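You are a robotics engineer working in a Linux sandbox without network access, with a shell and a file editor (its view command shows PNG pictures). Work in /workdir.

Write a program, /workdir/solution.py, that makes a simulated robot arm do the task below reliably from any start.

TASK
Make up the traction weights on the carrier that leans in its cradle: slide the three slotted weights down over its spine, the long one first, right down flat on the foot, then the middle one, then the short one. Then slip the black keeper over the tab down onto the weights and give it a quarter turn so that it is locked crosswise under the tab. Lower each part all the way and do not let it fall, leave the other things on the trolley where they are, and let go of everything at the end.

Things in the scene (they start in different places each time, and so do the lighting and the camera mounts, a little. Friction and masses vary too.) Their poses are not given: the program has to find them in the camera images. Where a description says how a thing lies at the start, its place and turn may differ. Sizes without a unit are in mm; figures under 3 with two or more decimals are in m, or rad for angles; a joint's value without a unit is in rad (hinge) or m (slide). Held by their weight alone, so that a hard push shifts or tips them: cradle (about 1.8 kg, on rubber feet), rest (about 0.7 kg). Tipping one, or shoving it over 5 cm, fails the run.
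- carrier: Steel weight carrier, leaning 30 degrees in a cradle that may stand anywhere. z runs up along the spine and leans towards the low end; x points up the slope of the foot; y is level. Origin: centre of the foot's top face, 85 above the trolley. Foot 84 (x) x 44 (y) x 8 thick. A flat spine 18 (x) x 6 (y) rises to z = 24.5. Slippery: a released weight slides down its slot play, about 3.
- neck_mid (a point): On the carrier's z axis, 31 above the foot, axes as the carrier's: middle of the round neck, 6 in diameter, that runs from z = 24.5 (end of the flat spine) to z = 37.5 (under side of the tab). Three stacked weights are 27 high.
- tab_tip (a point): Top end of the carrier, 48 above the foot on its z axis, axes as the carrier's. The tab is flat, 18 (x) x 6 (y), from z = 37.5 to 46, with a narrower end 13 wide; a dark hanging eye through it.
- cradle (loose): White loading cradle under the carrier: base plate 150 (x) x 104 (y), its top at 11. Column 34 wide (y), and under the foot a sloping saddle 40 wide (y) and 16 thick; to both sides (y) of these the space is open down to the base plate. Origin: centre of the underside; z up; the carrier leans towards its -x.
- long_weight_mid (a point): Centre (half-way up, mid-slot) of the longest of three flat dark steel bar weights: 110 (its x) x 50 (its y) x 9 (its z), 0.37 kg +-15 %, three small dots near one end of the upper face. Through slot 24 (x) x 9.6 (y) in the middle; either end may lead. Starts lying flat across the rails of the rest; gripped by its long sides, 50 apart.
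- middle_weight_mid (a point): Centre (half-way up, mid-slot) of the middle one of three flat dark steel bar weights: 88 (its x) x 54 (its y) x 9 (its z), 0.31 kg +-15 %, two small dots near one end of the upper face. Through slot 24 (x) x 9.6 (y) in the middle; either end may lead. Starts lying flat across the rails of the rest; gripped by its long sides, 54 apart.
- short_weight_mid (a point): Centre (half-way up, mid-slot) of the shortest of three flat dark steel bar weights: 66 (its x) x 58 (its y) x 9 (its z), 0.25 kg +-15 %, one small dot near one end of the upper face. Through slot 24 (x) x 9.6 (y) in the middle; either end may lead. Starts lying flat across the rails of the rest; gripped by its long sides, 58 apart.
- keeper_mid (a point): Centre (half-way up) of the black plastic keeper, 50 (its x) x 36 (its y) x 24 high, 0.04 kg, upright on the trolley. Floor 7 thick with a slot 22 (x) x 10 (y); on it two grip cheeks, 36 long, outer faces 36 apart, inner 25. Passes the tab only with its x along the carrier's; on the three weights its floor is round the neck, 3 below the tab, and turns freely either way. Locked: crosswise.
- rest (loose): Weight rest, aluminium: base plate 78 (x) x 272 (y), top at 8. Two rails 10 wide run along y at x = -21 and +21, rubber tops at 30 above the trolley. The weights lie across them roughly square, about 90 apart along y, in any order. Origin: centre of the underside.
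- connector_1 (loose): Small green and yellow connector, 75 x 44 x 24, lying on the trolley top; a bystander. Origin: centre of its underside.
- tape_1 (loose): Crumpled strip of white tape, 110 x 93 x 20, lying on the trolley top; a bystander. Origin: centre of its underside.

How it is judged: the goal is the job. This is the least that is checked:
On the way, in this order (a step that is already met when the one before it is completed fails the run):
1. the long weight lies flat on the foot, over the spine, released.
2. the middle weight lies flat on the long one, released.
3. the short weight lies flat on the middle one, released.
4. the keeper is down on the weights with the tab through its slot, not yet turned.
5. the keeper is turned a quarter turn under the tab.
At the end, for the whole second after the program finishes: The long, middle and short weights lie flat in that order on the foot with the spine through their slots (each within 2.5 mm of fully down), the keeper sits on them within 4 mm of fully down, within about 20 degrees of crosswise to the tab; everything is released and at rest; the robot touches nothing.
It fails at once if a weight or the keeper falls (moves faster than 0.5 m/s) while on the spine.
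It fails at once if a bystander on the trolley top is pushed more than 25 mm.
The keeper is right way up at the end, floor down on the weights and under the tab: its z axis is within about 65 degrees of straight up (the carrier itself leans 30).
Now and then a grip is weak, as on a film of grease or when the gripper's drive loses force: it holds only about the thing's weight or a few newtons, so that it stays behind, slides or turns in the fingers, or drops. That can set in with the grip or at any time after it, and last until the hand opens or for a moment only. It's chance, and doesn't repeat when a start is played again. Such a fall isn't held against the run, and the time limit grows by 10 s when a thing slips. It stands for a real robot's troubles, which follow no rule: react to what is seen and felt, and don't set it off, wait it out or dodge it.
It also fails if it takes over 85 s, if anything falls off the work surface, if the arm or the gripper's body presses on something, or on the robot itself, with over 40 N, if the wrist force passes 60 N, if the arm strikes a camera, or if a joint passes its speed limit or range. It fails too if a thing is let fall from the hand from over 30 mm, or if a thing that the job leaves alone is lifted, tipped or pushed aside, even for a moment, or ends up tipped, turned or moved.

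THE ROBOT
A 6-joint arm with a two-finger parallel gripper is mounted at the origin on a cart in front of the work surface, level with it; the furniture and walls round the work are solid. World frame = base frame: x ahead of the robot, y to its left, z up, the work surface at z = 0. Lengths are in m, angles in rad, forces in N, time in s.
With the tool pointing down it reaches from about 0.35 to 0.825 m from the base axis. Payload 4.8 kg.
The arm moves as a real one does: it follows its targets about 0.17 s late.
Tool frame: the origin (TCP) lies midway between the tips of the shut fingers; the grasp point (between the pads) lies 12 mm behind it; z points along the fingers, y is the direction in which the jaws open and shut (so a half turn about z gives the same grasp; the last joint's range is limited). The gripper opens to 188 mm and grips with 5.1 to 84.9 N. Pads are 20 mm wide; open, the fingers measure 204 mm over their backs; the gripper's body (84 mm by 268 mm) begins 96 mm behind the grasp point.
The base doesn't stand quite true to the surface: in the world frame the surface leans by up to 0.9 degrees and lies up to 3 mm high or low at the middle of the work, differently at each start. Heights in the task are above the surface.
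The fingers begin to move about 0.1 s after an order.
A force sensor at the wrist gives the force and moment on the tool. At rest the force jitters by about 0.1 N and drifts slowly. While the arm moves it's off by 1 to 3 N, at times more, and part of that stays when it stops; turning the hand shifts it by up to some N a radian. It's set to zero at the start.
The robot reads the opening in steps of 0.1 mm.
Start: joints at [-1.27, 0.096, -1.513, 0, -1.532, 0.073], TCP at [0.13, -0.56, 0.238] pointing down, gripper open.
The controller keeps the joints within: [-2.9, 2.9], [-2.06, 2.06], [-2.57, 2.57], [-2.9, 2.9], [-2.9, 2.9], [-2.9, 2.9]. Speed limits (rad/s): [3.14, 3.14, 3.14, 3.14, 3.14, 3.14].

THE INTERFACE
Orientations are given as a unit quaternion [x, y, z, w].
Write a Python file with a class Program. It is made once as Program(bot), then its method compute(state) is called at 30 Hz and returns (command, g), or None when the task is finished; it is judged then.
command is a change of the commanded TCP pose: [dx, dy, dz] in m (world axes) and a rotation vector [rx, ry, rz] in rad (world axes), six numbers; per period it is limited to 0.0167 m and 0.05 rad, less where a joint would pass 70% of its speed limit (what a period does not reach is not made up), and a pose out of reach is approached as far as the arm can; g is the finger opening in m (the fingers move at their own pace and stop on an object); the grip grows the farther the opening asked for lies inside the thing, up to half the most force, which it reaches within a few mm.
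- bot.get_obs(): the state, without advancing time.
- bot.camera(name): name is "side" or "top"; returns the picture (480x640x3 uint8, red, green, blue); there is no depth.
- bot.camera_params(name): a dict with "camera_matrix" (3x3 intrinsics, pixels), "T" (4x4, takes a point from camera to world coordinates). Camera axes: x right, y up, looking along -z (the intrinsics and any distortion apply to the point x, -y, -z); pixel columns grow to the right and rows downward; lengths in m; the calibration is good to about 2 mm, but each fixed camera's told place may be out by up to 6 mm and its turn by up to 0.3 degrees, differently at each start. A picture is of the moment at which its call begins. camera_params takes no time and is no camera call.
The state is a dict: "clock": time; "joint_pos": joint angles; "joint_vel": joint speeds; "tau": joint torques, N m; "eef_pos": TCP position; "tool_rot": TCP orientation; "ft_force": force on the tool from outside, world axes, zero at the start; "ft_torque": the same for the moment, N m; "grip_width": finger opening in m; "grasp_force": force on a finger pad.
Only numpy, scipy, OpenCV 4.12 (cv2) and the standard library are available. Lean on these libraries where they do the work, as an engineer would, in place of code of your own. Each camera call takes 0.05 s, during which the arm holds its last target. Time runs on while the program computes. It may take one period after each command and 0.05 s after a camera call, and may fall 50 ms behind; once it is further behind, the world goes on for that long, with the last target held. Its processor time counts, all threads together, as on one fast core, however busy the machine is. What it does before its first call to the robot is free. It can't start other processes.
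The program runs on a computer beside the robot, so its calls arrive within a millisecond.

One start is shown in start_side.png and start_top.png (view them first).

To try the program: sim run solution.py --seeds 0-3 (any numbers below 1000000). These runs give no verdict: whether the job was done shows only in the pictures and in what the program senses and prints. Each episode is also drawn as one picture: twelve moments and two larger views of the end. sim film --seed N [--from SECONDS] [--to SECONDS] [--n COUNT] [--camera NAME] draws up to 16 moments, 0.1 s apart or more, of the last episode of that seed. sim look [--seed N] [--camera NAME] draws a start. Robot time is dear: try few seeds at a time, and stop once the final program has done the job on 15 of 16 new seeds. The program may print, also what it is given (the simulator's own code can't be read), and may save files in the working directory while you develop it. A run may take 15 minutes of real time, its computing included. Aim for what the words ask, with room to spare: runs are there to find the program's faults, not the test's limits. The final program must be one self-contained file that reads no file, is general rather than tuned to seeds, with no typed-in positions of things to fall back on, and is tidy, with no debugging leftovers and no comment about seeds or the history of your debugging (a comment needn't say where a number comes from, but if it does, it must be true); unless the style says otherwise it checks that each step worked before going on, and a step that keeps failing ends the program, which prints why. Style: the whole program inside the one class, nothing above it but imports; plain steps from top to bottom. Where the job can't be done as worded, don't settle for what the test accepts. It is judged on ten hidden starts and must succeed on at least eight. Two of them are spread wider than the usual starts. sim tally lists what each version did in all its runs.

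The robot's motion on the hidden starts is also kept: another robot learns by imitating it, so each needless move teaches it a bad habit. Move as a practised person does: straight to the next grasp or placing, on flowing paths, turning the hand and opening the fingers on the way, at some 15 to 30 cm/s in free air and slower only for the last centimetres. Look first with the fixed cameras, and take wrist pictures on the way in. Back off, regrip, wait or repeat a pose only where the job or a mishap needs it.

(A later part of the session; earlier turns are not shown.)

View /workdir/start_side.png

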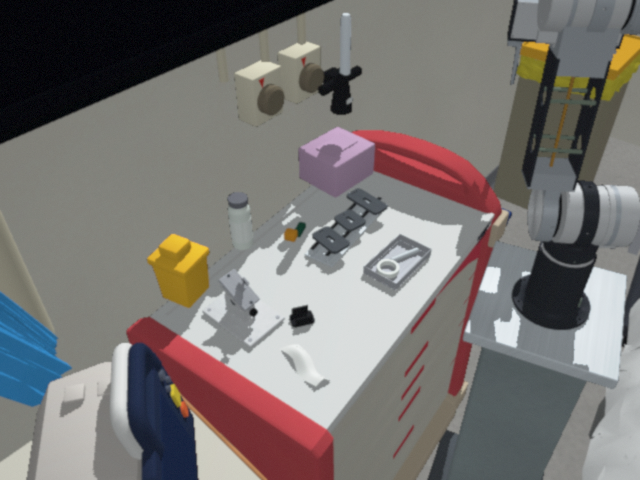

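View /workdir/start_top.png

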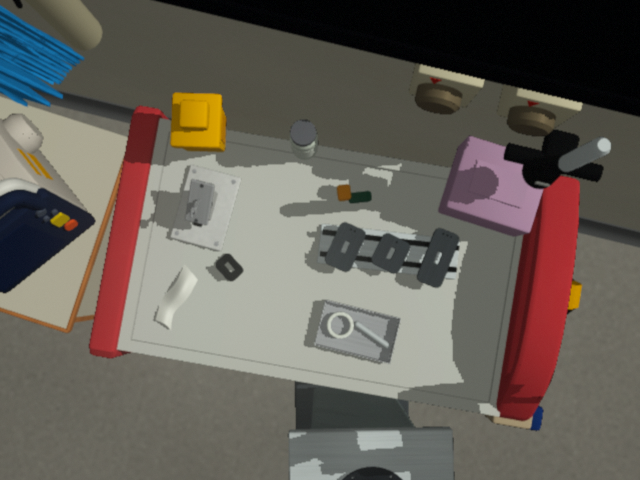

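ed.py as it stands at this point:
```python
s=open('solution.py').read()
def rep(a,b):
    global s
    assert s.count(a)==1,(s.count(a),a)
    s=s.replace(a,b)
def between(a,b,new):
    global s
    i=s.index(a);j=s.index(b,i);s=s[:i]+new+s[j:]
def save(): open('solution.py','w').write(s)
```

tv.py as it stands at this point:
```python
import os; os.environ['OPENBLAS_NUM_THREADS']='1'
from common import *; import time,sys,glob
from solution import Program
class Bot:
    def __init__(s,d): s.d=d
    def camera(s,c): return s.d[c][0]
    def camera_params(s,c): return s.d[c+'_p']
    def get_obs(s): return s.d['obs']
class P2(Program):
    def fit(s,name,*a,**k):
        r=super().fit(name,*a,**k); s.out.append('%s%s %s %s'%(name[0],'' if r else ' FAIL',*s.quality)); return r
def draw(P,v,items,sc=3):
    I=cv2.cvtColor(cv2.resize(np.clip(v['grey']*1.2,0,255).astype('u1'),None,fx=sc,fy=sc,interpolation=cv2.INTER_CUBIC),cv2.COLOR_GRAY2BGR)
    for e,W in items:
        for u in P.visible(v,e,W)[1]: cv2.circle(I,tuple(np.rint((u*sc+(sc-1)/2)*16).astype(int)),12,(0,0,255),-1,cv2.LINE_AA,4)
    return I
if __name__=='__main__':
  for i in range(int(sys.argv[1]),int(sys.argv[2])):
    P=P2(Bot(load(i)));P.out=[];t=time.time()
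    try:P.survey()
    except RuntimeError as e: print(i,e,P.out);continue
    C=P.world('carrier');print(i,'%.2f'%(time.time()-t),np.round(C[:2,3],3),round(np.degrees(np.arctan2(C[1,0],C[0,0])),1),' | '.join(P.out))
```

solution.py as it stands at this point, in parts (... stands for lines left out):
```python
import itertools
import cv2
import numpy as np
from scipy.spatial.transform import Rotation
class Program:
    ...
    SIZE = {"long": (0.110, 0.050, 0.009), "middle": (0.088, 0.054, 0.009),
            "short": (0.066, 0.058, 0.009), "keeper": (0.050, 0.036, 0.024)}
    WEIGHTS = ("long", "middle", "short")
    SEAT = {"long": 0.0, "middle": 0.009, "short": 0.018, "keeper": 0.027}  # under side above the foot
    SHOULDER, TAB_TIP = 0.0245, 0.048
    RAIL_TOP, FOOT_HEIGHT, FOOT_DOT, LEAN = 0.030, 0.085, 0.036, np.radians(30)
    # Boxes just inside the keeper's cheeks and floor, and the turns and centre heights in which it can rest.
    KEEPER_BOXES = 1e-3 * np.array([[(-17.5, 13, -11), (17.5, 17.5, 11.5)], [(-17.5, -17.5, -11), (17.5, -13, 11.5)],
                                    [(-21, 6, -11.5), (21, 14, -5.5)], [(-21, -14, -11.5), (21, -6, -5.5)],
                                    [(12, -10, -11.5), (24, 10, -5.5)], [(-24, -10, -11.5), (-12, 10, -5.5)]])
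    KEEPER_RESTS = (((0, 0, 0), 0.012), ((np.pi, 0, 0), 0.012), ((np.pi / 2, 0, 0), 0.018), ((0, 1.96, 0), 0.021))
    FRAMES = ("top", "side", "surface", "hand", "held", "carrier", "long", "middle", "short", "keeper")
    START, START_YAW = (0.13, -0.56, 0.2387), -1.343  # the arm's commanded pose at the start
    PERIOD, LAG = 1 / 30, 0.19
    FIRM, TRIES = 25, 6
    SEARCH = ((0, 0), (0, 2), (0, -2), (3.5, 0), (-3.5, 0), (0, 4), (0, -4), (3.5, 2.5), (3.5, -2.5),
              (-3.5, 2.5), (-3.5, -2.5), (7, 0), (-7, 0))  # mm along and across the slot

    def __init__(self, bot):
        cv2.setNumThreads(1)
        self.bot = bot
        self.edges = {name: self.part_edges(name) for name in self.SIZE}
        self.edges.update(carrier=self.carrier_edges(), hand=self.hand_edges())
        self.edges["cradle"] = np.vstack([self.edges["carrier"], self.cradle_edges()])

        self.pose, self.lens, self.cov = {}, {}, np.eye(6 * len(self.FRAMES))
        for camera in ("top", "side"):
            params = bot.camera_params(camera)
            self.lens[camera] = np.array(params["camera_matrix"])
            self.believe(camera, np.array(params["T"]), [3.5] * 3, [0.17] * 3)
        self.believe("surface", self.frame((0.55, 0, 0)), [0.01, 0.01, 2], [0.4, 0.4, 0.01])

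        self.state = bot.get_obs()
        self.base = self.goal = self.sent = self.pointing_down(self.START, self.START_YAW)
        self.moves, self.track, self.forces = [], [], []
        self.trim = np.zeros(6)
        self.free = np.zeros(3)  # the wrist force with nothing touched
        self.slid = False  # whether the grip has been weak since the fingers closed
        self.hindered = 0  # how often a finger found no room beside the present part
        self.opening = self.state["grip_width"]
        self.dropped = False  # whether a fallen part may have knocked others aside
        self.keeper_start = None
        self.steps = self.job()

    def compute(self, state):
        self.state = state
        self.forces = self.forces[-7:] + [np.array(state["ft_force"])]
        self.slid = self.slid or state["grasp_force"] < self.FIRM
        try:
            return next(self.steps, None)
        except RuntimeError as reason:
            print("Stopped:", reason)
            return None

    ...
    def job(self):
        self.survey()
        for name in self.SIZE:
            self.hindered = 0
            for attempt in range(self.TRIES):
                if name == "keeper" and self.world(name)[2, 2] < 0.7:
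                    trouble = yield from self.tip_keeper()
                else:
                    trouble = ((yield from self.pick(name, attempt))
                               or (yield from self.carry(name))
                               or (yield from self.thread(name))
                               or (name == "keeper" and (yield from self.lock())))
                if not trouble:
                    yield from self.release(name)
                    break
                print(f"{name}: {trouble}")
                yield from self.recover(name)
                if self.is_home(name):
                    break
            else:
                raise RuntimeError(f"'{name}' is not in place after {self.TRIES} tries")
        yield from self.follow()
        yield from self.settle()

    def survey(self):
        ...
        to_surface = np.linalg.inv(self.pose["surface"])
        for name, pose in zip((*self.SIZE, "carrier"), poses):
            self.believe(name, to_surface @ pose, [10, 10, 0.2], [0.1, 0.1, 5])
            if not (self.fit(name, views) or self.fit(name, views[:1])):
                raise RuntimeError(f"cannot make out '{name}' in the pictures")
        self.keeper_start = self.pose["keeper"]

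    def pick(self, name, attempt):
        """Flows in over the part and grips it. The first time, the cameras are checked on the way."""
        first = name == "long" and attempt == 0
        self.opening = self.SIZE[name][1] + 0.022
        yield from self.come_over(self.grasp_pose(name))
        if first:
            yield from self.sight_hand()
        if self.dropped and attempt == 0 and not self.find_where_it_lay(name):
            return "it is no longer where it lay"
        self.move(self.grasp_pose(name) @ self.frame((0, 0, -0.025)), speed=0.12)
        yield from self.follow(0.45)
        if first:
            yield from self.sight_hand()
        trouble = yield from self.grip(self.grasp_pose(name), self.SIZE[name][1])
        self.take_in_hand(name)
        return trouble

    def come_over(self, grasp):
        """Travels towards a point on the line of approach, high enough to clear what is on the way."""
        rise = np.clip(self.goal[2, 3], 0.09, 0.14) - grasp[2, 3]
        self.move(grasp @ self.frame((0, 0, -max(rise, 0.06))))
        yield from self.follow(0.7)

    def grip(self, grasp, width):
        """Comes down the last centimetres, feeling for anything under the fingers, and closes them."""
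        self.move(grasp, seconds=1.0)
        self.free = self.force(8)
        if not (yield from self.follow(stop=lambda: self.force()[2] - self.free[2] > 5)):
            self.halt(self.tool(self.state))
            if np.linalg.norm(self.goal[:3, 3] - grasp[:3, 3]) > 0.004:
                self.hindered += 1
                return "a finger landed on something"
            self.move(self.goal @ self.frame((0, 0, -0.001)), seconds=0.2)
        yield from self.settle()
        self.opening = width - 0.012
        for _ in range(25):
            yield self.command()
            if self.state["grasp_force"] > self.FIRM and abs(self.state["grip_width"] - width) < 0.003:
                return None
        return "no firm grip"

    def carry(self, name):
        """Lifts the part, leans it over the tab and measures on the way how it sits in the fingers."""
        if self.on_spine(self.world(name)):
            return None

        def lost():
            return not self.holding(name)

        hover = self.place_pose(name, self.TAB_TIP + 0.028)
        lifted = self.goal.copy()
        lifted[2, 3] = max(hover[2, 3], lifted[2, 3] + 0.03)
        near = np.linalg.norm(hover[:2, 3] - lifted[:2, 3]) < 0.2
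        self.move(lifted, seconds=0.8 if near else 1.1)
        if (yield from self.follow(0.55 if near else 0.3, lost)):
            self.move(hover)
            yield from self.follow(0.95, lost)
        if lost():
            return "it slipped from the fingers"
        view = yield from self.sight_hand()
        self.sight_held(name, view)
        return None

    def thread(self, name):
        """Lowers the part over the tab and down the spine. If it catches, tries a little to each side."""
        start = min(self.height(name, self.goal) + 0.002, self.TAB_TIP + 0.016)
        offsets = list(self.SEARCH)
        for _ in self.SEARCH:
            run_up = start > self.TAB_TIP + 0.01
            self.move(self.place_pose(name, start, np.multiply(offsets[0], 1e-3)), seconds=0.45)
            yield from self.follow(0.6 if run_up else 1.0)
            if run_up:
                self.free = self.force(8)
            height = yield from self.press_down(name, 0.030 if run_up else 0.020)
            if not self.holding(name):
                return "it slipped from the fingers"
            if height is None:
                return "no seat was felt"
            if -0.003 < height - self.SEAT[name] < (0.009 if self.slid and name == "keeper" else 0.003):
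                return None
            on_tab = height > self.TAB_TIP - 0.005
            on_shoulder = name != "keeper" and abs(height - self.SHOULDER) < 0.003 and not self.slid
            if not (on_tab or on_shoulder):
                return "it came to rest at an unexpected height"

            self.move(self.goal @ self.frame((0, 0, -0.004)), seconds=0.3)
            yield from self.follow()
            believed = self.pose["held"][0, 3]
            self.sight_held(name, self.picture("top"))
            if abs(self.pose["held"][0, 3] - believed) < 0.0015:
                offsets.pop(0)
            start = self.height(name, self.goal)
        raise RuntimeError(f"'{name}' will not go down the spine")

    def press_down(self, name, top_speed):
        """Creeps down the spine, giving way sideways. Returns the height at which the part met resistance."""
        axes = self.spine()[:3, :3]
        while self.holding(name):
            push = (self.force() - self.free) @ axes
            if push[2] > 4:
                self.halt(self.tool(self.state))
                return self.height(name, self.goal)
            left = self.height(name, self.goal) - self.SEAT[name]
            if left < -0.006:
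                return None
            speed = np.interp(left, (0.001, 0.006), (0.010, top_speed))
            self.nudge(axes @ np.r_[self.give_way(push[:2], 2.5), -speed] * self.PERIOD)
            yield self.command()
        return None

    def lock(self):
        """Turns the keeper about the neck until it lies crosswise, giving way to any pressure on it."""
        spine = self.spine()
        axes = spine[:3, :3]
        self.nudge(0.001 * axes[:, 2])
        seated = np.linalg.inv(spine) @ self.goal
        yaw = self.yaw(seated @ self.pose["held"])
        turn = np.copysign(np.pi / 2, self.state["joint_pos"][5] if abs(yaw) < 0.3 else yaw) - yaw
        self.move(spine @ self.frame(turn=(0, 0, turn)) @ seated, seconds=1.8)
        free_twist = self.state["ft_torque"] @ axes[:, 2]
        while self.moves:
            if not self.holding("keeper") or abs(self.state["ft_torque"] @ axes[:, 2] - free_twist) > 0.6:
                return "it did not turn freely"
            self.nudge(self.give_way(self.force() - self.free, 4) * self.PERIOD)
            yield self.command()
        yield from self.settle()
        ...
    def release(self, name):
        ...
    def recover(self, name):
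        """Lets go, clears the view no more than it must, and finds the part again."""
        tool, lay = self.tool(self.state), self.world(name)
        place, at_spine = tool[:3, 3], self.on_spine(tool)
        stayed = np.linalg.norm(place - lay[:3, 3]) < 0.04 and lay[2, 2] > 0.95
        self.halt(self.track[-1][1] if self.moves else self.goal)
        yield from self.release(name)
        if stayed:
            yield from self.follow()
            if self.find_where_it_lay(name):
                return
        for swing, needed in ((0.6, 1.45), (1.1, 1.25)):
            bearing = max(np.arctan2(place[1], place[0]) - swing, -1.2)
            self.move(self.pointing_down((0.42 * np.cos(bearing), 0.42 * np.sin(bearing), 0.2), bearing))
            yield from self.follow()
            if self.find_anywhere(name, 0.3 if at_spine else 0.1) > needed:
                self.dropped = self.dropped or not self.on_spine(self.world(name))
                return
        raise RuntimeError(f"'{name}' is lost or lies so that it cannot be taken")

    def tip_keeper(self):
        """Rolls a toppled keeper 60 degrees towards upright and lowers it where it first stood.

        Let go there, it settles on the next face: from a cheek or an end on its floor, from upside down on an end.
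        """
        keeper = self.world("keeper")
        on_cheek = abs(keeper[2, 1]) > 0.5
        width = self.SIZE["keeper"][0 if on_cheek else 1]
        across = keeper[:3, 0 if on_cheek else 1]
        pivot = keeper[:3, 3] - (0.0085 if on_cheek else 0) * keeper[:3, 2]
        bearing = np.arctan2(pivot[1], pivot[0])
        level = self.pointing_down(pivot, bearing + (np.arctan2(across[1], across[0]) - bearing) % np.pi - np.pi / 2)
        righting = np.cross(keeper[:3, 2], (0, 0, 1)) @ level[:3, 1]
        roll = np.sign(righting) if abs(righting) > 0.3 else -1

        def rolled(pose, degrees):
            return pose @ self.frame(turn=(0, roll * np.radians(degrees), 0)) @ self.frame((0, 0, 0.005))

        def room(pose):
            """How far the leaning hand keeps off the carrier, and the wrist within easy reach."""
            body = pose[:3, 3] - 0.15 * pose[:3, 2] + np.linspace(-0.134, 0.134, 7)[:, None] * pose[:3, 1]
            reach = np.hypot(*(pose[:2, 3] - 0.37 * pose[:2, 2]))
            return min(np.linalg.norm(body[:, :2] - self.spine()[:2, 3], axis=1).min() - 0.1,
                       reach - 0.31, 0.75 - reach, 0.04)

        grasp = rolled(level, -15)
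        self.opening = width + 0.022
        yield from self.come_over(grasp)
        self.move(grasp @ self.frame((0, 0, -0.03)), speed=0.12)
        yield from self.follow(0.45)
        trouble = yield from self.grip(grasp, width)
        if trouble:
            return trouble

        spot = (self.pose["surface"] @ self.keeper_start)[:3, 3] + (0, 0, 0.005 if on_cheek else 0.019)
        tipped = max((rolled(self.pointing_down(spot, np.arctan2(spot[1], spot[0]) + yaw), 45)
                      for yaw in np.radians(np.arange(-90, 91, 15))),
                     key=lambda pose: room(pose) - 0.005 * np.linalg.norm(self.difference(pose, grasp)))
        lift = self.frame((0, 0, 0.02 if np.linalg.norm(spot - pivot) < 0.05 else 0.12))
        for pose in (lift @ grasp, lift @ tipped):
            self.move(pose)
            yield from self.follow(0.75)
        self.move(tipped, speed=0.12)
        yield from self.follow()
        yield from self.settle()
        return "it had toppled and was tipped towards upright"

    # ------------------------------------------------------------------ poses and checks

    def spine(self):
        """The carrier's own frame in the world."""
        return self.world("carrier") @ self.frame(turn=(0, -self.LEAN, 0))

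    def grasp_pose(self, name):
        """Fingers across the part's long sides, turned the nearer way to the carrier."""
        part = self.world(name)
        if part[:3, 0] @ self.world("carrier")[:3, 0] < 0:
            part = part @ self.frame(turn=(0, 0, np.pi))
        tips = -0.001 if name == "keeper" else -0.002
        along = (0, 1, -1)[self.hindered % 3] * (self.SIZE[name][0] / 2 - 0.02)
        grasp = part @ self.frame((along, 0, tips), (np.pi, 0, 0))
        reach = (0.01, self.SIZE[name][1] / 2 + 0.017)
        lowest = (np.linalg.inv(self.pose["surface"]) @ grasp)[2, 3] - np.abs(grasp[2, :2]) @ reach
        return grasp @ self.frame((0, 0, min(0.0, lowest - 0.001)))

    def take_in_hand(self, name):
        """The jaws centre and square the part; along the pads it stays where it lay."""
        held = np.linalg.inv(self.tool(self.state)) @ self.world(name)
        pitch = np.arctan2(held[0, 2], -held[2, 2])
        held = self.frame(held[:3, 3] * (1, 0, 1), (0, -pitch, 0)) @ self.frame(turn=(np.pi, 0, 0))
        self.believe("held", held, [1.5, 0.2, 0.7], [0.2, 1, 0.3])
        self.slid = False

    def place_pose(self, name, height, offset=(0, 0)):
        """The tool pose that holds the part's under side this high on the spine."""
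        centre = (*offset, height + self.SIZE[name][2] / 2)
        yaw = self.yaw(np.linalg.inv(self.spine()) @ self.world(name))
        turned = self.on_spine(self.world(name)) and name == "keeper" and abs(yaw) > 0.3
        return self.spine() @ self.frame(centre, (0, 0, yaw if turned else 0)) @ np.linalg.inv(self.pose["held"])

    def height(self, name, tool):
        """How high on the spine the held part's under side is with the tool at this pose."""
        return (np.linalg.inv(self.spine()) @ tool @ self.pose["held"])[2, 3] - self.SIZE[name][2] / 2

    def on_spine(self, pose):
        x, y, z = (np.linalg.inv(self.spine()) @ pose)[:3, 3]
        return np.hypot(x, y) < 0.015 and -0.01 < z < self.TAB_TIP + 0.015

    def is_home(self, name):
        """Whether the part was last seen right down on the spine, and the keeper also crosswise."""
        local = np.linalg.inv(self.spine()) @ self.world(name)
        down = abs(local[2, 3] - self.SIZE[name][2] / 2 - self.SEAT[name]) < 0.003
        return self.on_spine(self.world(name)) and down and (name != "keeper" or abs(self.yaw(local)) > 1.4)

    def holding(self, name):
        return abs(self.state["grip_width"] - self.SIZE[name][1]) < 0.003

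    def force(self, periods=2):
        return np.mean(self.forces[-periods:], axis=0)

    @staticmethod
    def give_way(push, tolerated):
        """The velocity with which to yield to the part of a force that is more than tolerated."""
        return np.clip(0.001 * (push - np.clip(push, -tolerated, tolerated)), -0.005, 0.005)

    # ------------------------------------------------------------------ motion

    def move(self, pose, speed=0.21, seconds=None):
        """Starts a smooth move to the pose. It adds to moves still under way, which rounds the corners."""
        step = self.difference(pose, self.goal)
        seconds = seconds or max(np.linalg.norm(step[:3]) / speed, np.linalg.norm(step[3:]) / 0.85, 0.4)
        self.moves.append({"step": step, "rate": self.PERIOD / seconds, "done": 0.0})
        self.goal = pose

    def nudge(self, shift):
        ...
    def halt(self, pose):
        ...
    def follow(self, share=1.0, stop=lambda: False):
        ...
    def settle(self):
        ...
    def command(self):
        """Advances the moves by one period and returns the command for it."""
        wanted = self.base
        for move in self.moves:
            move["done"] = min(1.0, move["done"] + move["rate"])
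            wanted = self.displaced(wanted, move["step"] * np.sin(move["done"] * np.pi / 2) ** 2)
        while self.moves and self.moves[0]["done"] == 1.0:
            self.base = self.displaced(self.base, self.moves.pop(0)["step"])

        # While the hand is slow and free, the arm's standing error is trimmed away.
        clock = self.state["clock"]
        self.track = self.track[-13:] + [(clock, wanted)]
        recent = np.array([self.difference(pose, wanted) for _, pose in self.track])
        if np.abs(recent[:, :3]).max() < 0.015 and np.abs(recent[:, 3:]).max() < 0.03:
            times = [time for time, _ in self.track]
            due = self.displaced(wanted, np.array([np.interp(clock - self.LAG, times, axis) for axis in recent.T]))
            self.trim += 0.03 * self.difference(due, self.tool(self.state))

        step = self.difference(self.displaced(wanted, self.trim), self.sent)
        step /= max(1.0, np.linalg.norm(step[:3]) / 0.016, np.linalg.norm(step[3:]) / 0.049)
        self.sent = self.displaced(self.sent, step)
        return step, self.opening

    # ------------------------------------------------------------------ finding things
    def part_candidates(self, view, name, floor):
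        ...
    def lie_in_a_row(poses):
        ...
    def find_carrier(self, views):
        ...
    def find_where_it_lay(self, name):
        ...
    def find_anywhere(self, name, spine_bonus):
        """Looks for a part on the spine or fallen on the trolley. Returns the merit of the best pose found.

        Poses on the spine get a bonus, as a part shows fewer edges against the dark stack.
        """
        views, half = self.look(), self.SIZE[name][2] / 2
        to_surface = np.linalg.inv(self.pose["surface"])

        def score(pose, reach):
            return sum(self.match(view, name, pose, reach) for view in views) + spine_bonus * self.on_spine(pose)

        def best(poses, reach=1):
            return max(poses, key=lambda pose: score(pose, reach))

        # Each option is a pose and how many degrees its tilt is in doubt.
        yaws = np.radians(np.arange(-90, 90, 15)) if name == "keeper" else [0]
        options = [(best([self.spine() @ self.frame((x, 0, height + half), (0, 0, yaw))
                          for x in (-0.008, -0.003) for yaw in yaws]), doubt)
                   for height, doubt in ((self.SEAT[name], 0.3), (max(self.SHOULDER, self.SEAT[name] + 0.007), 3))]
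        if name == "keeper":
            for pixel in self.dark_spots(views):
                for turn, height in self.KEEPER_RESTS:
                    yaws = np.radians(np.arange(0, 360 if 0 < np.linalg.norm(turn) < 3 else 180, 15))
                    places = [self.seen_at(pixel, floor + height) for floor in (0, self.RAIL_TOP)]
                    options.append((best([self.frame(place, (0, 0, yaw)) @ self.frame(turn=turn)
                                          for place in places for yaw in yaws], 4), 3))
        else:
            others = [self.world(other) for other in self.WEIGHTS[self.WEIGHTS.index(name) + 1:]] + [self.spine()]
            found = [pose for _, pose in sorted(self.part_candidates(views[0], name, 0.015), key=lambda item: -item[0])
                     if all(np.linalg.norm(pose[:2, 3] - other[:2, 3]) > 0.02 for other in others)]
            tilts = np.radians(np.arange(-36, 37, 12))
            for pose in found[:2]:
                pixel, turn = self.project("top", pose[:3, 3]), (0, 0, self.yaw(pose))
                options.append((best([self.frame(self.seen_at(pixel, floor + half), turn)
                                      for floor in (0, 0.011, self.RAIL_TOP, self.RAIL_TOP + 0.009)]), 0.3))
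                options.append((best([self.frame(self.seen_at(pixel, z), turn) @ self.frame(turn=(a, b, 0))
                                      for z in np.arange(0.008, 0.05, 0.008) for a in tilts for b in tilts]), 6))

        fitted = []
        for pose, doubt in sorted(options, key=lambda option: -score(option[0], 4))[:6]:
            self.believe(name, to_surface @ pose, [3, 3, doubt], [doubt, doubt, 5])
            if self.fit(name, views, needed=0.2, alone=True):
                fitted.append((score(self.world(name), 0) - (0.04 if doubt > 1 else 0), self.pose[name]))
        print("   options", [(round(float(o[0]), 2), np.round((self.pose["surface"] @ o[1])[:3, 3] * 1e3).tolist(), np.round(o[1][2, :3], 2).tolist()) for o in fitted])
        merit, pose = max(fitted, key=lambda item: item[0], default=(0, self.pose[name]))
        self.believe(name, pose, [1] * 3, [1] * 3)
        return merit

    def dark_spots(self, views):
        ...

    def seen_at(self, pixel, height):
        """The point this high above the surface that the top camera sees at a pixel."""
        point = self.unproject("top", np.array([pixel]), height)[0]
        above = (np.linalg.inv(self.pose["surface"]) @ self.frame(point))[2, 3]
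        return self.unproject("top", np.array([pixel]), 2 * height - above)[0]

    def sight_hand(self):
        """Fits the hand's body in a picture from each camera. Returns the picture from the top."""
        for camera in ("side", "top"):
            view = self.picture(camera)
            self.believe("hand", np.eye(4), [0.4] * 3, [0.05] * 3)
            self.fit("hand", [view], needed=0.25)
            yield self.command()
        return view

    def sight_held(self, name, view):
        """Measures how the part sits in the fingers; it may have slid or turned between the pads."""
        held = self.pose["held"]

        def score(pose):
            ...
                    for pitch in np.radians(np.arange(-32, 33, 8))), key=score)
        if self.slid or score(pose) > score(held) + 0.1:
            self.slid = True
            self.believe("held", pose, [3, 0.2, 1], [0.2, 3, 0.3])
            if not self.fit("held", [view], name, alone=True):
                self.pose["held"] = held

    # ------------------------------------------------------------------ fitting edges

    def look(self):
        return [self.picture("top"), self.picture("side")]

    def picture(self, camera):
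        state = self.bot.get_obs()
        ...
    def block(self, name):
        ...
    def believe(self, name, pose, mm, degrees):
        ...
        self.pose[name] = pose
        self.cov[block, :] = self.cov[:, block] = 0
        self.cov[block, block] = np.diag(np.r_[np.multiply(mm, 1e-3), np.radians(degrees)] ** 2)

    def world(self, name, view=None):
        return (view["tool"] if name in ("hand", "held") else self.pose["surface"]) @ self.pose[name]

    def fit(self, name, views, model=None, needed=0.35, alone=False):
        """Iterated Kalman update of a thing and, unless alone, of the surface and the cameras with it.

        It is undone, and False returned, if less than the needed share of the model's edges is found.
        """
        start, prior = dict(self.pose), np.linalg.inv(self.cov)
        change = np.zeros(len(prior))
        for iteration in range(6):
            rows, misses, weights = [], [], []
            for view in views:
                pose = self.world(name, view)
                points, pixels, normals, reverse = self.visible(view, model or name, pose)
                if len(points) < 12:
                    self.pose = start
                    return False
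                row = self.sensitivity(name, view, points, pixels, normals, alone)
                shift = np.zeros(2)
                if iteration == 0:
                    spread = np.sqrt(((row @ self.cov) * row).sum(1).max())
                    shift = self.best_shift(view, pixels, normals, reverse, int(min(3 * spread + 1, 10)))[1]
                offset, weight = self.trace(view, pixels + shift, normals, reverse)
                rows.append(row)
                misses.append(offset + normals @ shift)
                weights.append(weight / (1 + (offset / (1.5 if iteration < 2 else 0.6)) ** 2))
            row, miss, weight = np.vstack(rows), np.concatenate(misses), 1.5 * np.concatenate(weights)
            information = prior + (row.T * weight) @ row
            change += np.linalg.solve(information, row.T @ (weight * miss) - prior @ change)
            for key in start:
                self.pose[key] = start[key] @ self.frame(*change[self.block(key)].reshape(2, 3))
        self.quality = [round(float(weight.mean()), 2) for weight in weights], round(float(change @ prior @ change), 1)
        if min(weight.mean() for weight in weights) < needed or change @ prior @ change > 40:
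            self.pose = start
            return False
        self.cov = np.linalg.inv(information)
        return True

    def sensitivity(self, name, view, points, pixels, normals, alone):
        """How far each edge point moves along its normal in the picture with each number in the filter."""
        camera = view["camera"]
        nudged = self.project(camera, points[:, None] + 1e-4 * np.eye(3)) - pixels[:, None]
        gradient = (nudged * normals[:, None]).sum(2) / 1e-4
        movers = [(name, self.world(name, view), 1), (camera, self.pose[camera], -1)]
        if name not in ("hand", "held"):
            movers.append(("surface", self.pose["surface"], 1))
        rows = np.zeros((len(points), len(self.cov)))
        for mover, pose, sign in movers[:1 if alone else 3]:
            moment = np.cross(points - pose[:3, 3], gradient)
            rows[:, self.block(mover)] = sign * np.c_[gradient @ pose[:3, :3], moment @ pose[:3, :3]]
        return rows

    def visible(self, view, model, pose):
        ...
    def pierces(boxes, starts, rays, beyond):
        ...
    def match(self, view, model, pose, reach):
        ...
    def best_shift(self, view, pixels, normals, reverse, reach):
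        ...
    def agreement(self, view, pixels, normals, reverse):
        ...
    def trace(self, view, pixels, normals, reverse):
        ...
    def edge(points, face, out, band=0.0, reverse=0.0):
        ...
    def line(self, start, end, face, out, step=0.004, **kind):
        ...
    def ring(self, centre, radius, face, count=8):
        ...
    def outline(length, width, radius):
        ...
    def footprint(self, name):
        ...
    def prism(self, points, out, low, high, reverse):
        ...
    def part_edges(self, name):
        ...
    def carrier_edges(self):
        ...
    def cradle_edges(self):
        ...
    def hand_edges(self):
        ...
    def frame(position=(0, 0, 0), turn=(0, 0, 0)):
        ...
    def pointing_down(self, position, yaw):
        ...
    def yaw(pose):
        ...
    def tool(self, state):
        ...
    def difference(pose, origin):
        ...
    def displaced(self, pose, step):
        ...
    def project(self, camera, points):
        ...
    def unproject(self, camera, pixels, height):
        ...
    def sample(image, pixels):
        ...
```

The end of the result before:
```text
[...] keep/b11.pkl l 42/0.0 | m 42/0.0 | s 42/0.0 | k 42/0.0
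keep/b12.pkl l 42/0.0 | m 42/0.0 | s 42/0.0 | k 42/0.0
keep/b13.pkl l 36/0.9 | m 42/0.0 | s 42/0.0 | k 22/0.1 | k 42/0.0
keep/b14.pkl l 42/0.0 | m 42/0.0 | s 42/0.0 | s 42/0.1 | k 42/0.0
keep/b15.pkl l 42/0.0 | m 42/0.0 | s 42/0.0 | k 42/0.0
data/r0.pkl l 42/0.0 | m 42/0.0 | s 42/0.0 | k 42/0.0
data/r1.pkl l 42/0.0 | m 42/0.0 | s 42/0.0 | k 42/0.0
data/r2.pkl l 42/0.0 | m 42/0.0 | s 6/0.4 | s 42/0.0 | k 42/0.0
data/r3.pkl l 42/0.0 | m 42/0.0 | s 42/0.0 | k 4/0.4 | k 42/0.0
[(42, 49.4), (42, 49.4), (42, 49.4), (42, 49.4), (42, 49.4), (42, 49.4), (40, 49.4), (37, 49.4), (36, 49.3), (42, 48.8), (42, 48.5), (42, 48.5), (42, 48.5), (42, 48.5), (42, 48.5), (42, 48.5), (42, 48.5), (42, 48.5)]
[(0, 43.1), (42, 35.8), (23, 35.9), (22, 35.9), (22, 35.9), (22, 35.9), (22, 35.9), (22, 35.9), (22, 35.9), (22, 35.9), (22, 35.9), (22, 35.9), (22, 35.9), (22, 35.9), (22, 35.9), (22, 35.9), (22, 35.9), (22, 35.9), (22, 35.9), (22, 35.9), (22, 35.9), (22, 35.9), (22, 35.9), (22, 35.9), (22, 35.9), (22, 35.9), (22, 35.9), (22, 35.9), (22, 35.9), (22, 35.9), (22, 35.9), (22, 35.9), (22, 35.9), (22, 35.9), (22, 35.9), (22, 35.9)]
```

```bash
cd /workdir; python3 - <<'E'
from ed import *
rep('"hand", "held", "carrier"','"hand", "carrier"')
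rep('''view["tool"] if name in ("hand", "held") else''','''view["tool"] if name == "hand" else''')
rep('''if name not in ("hand", "held"):''','''if name != "hand":''')
between('    def sight_hand(','    # ------------------------------------------------------------------ fitting','''    def sight_hand(self):
        """Corrects the cameras' places, and with them all poses, by a picture of the hand from each."""
        for camera in ("side", "top"):
            view = self.picture(camera)
            self.believe("hand", np.eye(4), [0.4] * 3, [0.05] * 3)
            self.fit("hand", [view], needed=0.25)
            yield self.command()

''')
rep('''        view = yield from self.sight_hand()
        self.sight_held(name, view)
''','''        yield from self.sight_hand()
''')
s2=None
between('    FIRM, TRIES','    def __init__','''    FIRM, TRIES = 38, 6  # pad force of a sound grip; tries for each part
    # Where to try, in mm along and across the slot, if a part catches; one that slid has gone down the slope.
    SEARCH = ((0, 0), (0, 2), (0, -2), (3.5, 0), (-3.5, 0), (0, 4), (0, -4),
              (3.5, 2.5), (3.5, -2.5), (-3.5, 2.5), (-3.5, -2.5), (-7, 0))
    SEARCH_IF_SLID = ((1.5, 0), (5, 0), (8, 0))

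''')
rep('''        self.slid = False  # whether the grip has been weak since the fingers closed
''','''        self.held, self.held_width = np.eye(4), 0.0  # the part's pose in the tool frame, and the opening on it
        self.slid = False  # whether the grip has faltered since the fingers closed
''')
rep('''        self.slid = self.slid or state["grasp_force"] < self.FIRM
''','''        self.slid = self.slid or state["grasp_force"] < self.FIRM or abs(state["grip_width"] - self.held_width) > 0.0005
''')
between('    def pick(','    def lock(','''    def pick(self, name, attempt):
        """Flows in over the part and grips it. The first time, the cameras are checked on the way."""
        first = name == "long" and attempt == 0
        width = self.SIZE[name][1]
        yield from self.come_over(self.grasp_pose(name), width)
        if first:
            yield from self.sight_hand()
        if self.dropped and attempt == 0 and not self.find_where_it_lay(name):
            return "it is no longer where it lay"
        gently = self.dropped and attempt > 0
        yield from self.come_down(self.grasp_pose(name), gently)
        if first:
            yield from self.sight_hand()
        trouble = yield from self.grip(self.grasp_pose(name), width, gently)
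        self.take_in_hand(name)
        return trouble

    def come_over(self, grasp, width):
        """Opens the fingers and travels to the line of approach, high enough to clear what is on the way."""
        self.opening = width + (0.012 if self.hindered else 0.022)
        rise = np.clip(self.goal[2, 3], 0.09, 0.14) - grasp[2, 3]
        self.move(grasp @ self.frame((0, 0, -max(rise, 0.06))))
        yield from self.follow(0.7)

    def come_down(self, grasp, gently):
        self.move(grasp @ self.frame((0, 0, -0.07 if gently else -0.025)), speed=0.12)
        yield from self.follow(0.8 if gently else 0.45)

    def grip(self, grasp, width, gently):
        """Goes the last centimetres, feeling for anything under the fingers, and closes them."""
        self.move(grasp, seconds=2.4 if gently else 1.0)
        self.free = self.force(8)
        if not (yield from self.follow(stop=self.held_up)):
            self.halt(self.tool(self.state))
            if np.linalg.norm(self.goal[:3, 3] - grasp[:3, 3]) > 0.004:
                self.hindered += 1
                return "a finger landed on something"
            self.move(self.goal @ self.frame((0, 0, -0.001)), seconds=0.2)
        yield from self.settle()
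        self.opening, firm_periods = width - 0.012, 0
        for _ in range(25):
            yield self.command()
            firm_periods += self.state["grasp_force"] > self.FIRM and abs(self.state["grip_width"] - width) < 0.003
            if firm_periods == 2:
                return None
        return "no firm grip"

    def carry(self, name):
        """Lifts the part and leans it over the tab. If the grip falters at the start, puts it back."""
        if self.threaded(name):
            return None
        taken = self.goal

        def failing():
            early = np.linalg.norm(self.state["eef_pos"] - taken[:3, 3]) < 0.03
            return not self.holding(name) or (self.slid and early)

        hover = self.place_pose(name, self.TAB_TIP + 0.028)
        lifted = self.frame((0, 0, max(hover[2, 3] - taken[2, 3], 0.03))) @ taken
        near = np.linalg.norm(hover[:2, 3] - taken[:2, 3]) < 0.2
        self.move(lifted, seconds=0.8 if near else 1.1)
        if (yield from self.follow(0.55 if near else 0.3, failing)):
            self.move(hover)
            if (yield from self.follow(0.95, failing)):
                yield from self.sight_hand()
                return None
        self.halt(self.wanted)
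        if self.holding(name):
            self.move(self.frame((0, 0, 0.003)) @ taken, speed=0.06)
            if (yield from self.follow(stop=lambda: not self.holding(name))):
                yield from self.settle()
                return "the grip faltered, so it was put back"
        return "it slipped from the fingers"

    def thread(self, name):
        """Lowers the part over the tab and down the spine. If it catches, tries a little to each side."""
        start = min(self.height(name, self.goal) + 0.002, self.TAB_TIP + 0.016)
        if abs(self.held[2, 0]) > 0.08:
            start = max(start, self.SHOULDER + 0.002)
        centre, tried, caught = np.zeros(2), [], start
        while True:
            offsets = [o for o in (self.SEARCH_IF_SLID if self.slid else ()) + self.SEARCH if o not in tried]
            if not offsets:
                raise RuntimeError(f"'{name}' will not go down the spine")
            tried.append(offsets[0])
            aim, run_up = centre + np.multiply(offsets[0], 1e-3), start > self.TAB_TIP + 0.01
            self.move(self.place_pose(name, start, aim), seconds=0.45 if run_up else 0.6)
            yield from self.follow(0.6 if run_up else 1.0)
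            if run_up:
                self.free = self.force(8)
            height = yield from self.press_down(name, 0.030 if run_up else 0.020)
            if not self.holding(name):
                return "it slipped from the fingers"
            if height is None or height < self.SEAT[name] - 0.003:
                return "no seat was felt"
            # A part that slid hangs lower in the fingers. The short weight's seat is close under the shoulder.
            if height < self.SEAT[name] + ((0.006 if self.slid else 0.004) if name == "short" else 0.009):
                return None
            if height < min(caught, self.TAB_TIP) - 0.008:
                centre, tried = aim, [(0, 0)]
            caught, start = height, height + 0.003
            self.move(self.frame(0.003 * self.spine()[:3, 2]) @ self.goal, seconds=0.25)
            yield from self.follow()

    def press_down(self, name, top_speed):
        """Creeps down the spine, giving way sideways. Returns the height at which the part met resistance."""
        axes = self.spine()[:3, :3]
        while self.holding(name):
            push, height = (self.force() - self.free) @ axes, self.height(name, self.tool(self.state))
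            if push[2] > 4:
                self.halt(self.tool(self.state))
                return height
            left = self.height(name, self.goal) - self.SEAT[name]
            if left < -0.006:
                return None
            sideways = self.give_way(push[:2], 2) * (height < self.TAB_TIP + 0.002)
            self.nudge(axes @ np.r_[sideways, -np.interp(left, (0.001, 0.006), (0.010, top_speed))] * self.PERIOD)
            yield self.command()
        return None

''')
rep("np.clip(0.001 * (push - np.clip(push, -tolerated, tolerated)), -0.005, 0.005)","np.clip(0.002 * (push - np.clip(push, -tolerated, tolerated)), -0.006, 0.006)")
rep('''        self.opening = width + 0.022
        yield from self.come_over(grasp)
        self.move(grasp @ self.frame((0, 0, -0.03)), speed=0.12)
        yield from self.follow(0.45)
        trouble = yield from self.grip(grasp, width)
''','''        yield from self.come_over(grasp, width)
        yield from self.come_down(grasp, gently=True)
        trouble = yield from self.grip(grasp, width, gently=True)
''')
rep("grasp = rolled(level, -15)","grasp = rolled(level, -15)")
rep("self.halt(self.track[-1][1] if self.moves else self.goal)","self.halt(self.wanted if self.moves else self.goal)")
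rep('''self.world(name)[2, 2] < 0.7:''','''self.world(name)[2, 2] < 0.7 and not self.on_spine(self.world(name)):''')
between('    def grasp_pose(','    def height(','''    def grasp_pose(self, name):
        """Fingers across the part's long sides, turned the nearer way to the carrier, tips clear of the surface."""
        part = self.world(name)
        if part[:3, 0] @ self.world("carrier")[:3, 0] < 0:
            part = part @ self.frame(turn=(0, 0, np.pi))
        if self.on_spine(part):
            part = part @ self.frame(turn=(0, np.arcsin(part[:3, 0] @ self.spine()[:3, 2]), 0))
        along = (0, 1, -1)[self.hindered % 3] * (self.SIZE[name][0] / 2 - 0.02)
        grasp = part @ self.frame((along, 0, -0.001 if name == "keeper" else -0.002), (np.pi, 0, 0))
        spread = (0.01, self.SIZE[name][1] / 2 + 0.017)
        lowest = (np.linalg.inv(self.pose["surface"]) @ grasp)[2, 3] - np.abs(grasp[2, :2]) @ spread
        return grasp @ self.frame((0, 0, min(0.0, lowest - 0.001)))

    def take_in_hand(self, name):
        """The jaws centre and square the part; along the pads it stays where it lay."""
        held = np.linalg.inv(self.tool(self.state)) @ self.world(name)
        pitch = np.arctan2(held[0, 2], -held[2, 2])
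        self.held = self.frame(held[:3, 3] * (1, 0, 1), (0, -pitch, 0)) @ self.frame(turn=(np.pi, 0, 0))
        self.held_width, self.slid = self.state["grip_width"], False

    def place_pose(self, name, height, offset=(0, 0)):
        """The tool pose that holds the part's under side this high on the spine."""
        centre = (*offset, height + self.SIZE[name][2] / 2)
        yaw = self.yaw(np.linalg.inv(self.spine()) @ self.world(name))
        part_turned = name == "keeper" and self.threaded(name) and abs(yaw) > 0.3
        return self.spine() @ self.frame(centre, (0, 0, yaw if part_turned else 0)) @ np.linalg.inv(self.held)

''')
between('    def on_spine(','    def holding(','''    def on_spine(self, pose):
        x, y, z = (np.linalg.inv(self.spine()) @ pose)[:3, 3]
        return np.hypot(x, y) < 0.025 and -0.01 < z < self.TAB_TIP + 0.015

    def threaded(self, name):
        """Whether the part was last seen with the spine through it; a keeper askew only hangs on the tab."""
        part = self.world(name)
        return self.on_spine(part) and (name != "keeper" or part[:3, 2] @ self.spine()[:3, 2] > 0.96)

    def is_home(self, name):
        """Whether the part was last seen flat and right down on the spine, and the keeper also crosswise."""
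        local = np.linalg.inv(self.spine()) @ self.world(name)
        down = abs(local[2, 3] - self.SIZE[name][2] / 2 - self.SEAT[name]) < 0.002 and local[2, 2] > 0.998
        return self.threaded(name) and down and (name != "keeper" or abs(self.yaw(local)) > 1.4)

    def held_up(self):
        return self.force()[2] - self.free[2] > 5

''')
import ed
ed.s=ed.s.replace('self.pose["held"]','self.held')
between('''        # Each option is a pose''','''        if name == "keeper":
            for pixel''','''        # Each option is a pose and the doubt about it, in mm of height and degrees of tilt.
        yaws = np.radians(np.arange(-90, 90, 15)) if name == "keeper" else [0]
        options = [(best([self.spine() @ self.frame((x, 0, self.SEAT[name] + half), (0, 0, yaw))
                          for x in ((-0.008, -0.003) if name == "keeper" else (-0.003,)) for yaw in yaws], 0), 0.3)]
        ledges, pitches = self.HANGS[name]
        options.append((best([self.spine() @ self.frame((0.003, 0, ledge), (0, -np.radians(pitch), 0))
                              @ self.frame((-0.012, 0, half)) for ledge in ledges for pitch in pitches], 0), 1.5))
''')
rep('''            self.believe(name, to_surface @ pose, [3, 3, doubt], [doubt, doubt, 5])''','''            play = 1 if self.on_spine(pose) else 3
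            self.believe(name, to_surface @ pose, [play, play, doubt], [doubt, doubt, 5])''')
rep('''    FRAMES =''','''    # Heights on the spine at which a part can hang by the upper end of its slot, and its tilts there in degrees.
    HANGS = {"long": ((SHOULDER,), (15, 22, 28)), "middle": ((SHOULDER,), (12, 18)), "short": ((SHOULDER,), (8,)),
             "keeper": ((0.034, 0.040, 0.046), (0, 15, 30, 45))}
    FRAMES =''')
rep("np.linalg.norm(step[3:]) / 0.85","np.linalg.norm(step[3:]) / 0.75")
between('        wanted = self.base\n','        step = self.difference(self.displaced(wanted','''        wanted = self.base
        for move in self.moves:
            move["done"] = min(1.0, move["done"] + move["rate"])
            wanted = self.displaced(wanted, move["step"] * np.sin(move["done"] * np.pi / 2) ** 2)
        while self.moves and self.moves[0]["done"] == 1.0:
            self.base = self.displaced(self.base, self.moves.pop(0)["step"])
        self.wanted = wanted

        # While the hand is slow, any standing error of the arm is trimmed away.
        clock = self.state["clock"]
        self.track = self.track[-13:] + [(clock, wanted)]
        recent = np.array([self.difference(pose, wanted) for _, pose in self.track])
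        if len(recent) == 14 and np.abs(recent[:, :3]).max() < 0.015 and np.abs(recent[:, 3:]).max() < 0.03:
            times = [time for time, _ in self.track]
            due = self.displaced(wanted, np.array([np.interp(clock - self.LAG, times, axis) for axis in recent.T]))
            self.trim += 0.03 * self.difference(due, self.tool(self.state))

''')
rep("self.base = self.goal = self.sent = ","self.base = self.goal = self.wanted = self.sent = ")
rep("def fit(self, name, views, model=None, needed","def fit(self, name, views, needed")
rep("model or name","name")
save()
E
sed -i "s/s.pose.get('held')/s.held/; s/s.pose\['held'\]/s.held/g; s/p>30 and f<=30/p>38 and f<=38/" wrap.txt
cat > t6.py <<'E'
from tv import *
exec(open('t5.py').read().split('o=[]')[0])
o=[]
for f,ts,n in (('b14',21.2,'middle'),('a9',38.9,'keeper'),('a9',40.2,'keeper'),('b13',12.1,'long'),('b13',43.5,'keeper'),('b14',38.6,'short'),('a4',38,'short'),('a6',39,'short'),('a7',30,'short'),('a8',39,'short'),('a5',35,'short'),('b12',33,'short'),('b11',35,'short'),('b15',31,'short'),('b13',33,'short'),('a7',11,'long')):
    L,V,lens,F=pickle.load(open('keep/%s.pkl'%f,'rb'));k=min((k for k in range(len(V)) if V[k][1].startswith('rec') and V[k][2]=='top'),key=lambda k:abs(V[k][0]-ts))
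    P=Program(Bot(load(0)));P.pose={a:b for a,b in V[k][6].items() if a!='held'};v=[mk(*x[2:6]) for x in V[k:k+2]];P.look=lambda:v;P.cov*=1e-6
    r=P.find_anywhere(n,.3);Lc=np.linalg.inv(P.spine())@P.world(n);print(f,ts,n,'%.2f'%r,P.is_home(n),np.round(Lc[:3,3]*1e3,1),np.round(Lc[2,0]*57))
    for x in v:
        I=draw(P,x,[(n,P.world(n))],4);u,w=(P.project(x['camera'],P.world(n)[:3,3])*4).astype(int);I=cv2.copyMakeBorder(I,200,200,200,200,0)[w+80:w+320,u+80:u+320].copy()
        cv2.putText(I,'%s %s'%(f,n),(5,20),0,.6,(255,0,0),2);o.append(I)
cv2.imwrite('z1.png',cv2.vconcat([cv2.hconcat(o[i:i+8]) for i in range(0,len(o),8)]))
E
python3 t6.py | cut -c1-200
```

View /workdir/z1.png

```text
   options [(1.62, [553.0, 215.0, 100.0], [0.71, 0.01, 0.7]), (1.54, [559.0, 217.0, 92.0], [0.5, -0.01, 0.87]), (1.4, [463.0, -9.0, 8.0], [-0.63, 0.01, 0.77]), (1.2, [408.0, -205.0, 56.0], [0.17, 0.38
b14 21.2 middle 1.62 False [-8.8  0.6 24.3] 15.0
   options [(1.72, [533.0, 149.0, 121.0], [0.72, -0.0, 0.69]), (1.32, [544.0, 150.0, 114.0], [0.5, 0.01, 0.87]), (1.22, [472.0, -9.0, 13.0], [-0.07, 1.0, -0.0])]
a9 38.9 keeper 1.72 False [-11.5   2.1  49.9] 16.0
   options [(1.73, [533.0, 149.0, 121.0], [0.72, 0.0, 0.69]), (1.31, [544.0, 150.0, 114.0], [0.5, 0.01, 0.87]), (1.04, [534.0, 152.0, 46.0], [-0.91, 0.06, -0.4]), (0.97, [535.0, 151.0, 52.0], [-0.03, 
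a9 40.2 keeper 1.73 False [-11.5   2.1  49.9] 16.0
   options [(1.88, [583.0, 269.0, 87.0], [0.5, -0.0, 0.87]), (1.31, [570.0, 270.0, 99.0], [0.83, 0.06, 0.56]), (1.32, [518.0, 13.0, 28.0], [-0.02, 0.16, 0.99]), (1.26, [517.0, 14.0, 34.0], [-0.0, -0.0
b13 12.1 long 1.88 True [-3.7  0.3  4.2] 0.0
   options [(1.86, [562.0, 274.0, 115.0], [0.5, 0.01, 0.87]), (1.71, [561.0, 275.0, 114.0], [0.68, -0.0, 0.74]), (0.42, [643.0, -438.0, 19.0], [-0.9, -0.13, -0.41]), (0.88, [646.0, -432.0, 8.0], [0.02
b13 43.5 keeper 1.86 False [-8.8  0.  38.8] 0.0
   options [(1.48, [559.0, 215.0, 102.0], [0.5, 0.0, 0.87]), (1.44, [555.0, 214.0, 102.0], [0.61, 0.05, 0.79]), (0.99, [453.0, -8.0, 34.0], [0.0, 0.0, 1.0]), (1.08, [488.0, 26.0, 2.0], [0.02, 0.47, 0.
b14 38.6 short 1.48 True [-3.  -0.3 22.4] -0.0
   options [(1.44, [576.0, 320.0, 104.0], [0.5, 0.01, 0.87]), (1.39, [572.0, 320.0, 102.0], [0.61, 0.02, 0.79]), (0.96, [437.0, 81.0, 8.0], [0.14, -0.02, 0.99]), (0.97, [435.0, 84.0, 18.0], [0.0, -0.0
a4 38 short 1.44 True [-2.9 -0.8 22.3] -0.0
   options [(1.49, [593.0, 321.0, 105.0], [0.5, -0.01, 0.87]), (1.44, [588.0, 322.0, 101.0], [0.62, -0.01, 0.78]), (0.92, [586.0, 331.0, 53.0], [-0.32, -0.39, 0.86]), (0.83, [588.0, 330.0, 46.0], [-0.
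a6 39 short 1.49 True [-2.4 -0.1 22.3] -0.0
   options [(1.53, [562.0, 295.0, 104.0], [0.5, 0.01, 0.87]), (1.46, [559.0, 296.0, 103.0], [0.61, 0.02, 0.79]), (1.13, [557.0, 305.0, 33.0], [0.53, -0.29, 0.8]), (1.15, [309.0, 11.0, 34.0], [-0.5, -0
a7 30 short 1.53 True [-4.6  0.  22.3] 0.0
   options [(1.49, [506.0, 169.0, 102.0], [0.5, 0.01, 0.87]), (1.46, [503.0, 170.0, 100.0], [0.6, 0.01, 0.8]), (1.21, [501.0, 175.0, 28.0], [0.17, 0.21, 0.96]), (1.08, [502.0, 175.0, 34.0], [0.0, 0.0,
a8 39 short 1.49 True [-3.8  0.3 22.3] -0.0
   options [(1.42, [449.0, 155.0, 101.0], [0.5, 0.01, 0.87]), (1.39, [446.0, 155.0, 103.0], [0.61, 0.05, 0.79]), (1.26, [446.0, 160.0, 43.0], [-0.34, -0.19, 0.92]), (1.14, [448.0, 159.0, 34.0], [0.01,
a5 35 short 1.42 True [-4.9 -0.2 22.4] -0.0
   options [(1.56, [536.0, 236.0, 103.0], [0.5, 0.01, 0.87]), (1.52, [532.0, 237.0, 101.0], [0.61, 0.02, 0.79]), (1.15, [541.0, 246.0, 9.0], [0.06, 0.31, 0.95]), (1.15, [533.0, 247.0, 15.0], [-0.0, 0.
b12 33 short 1.56 True [-2.6  1.7 22.5] 0.0
   options [(1.54, [575.0, 284.0, 101.0], [0.5, 0.0, 0.87]), (1.42, [572.0, 285.0, 98.0], [0.62, 0.02, 0.78]), (1.24, [402.0, -115.0, 42.0], [0.0, 0.0, 1.0]), (0.99, [573.0, 296.0, 34.0], [-0.06, 0.52
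b11 35 short 1.54 True [-2.3  1.4 22.3] -0.0
   options [(1.49, [493.0, 219.0, 101.0], [0.5, 0.01, 0.87]), (1.46, [489.0, 221.0, 100.0], [0.62, 0.02, 0.79]), (1.16, [490.0, 226.0, 63.0], [-0.22, 0.34, 0.92]), (0.99, [490.0, 233.0, 14.0], [0.01, 
b15 31 short 1.49 True [-4.5  1.7 22.4] 0.0
   options [(1.35, [574.0, 271.0, 103.0], [0.5, -0.0, 0.87]), (1.38, [570.0, 272.0, 101.0], [0.62, 0.02, 0.79]), (0.98, [577.0, 281.0, 47.0], [-0.01, 0.19, 0.98]), (1.0, [576.0, 279.0, 44.0], [0.01, -
b13 33 short 1.38 False [-8.  -0.2 22.6] 8.0
   options [(1.87, [571.0, 291.0, 90.0], [0.5, 0.03, 0.87]), (1.02, [449.0, 94.0, 5.0], [0.01, -0.0, 1.0]), (0.9, [450.0, 94.0, 79.0], [-0.45, 0.08, 0.89])]
a7 11 long 1.87 True [-3.6 -0.9  4.3] 0.0
```

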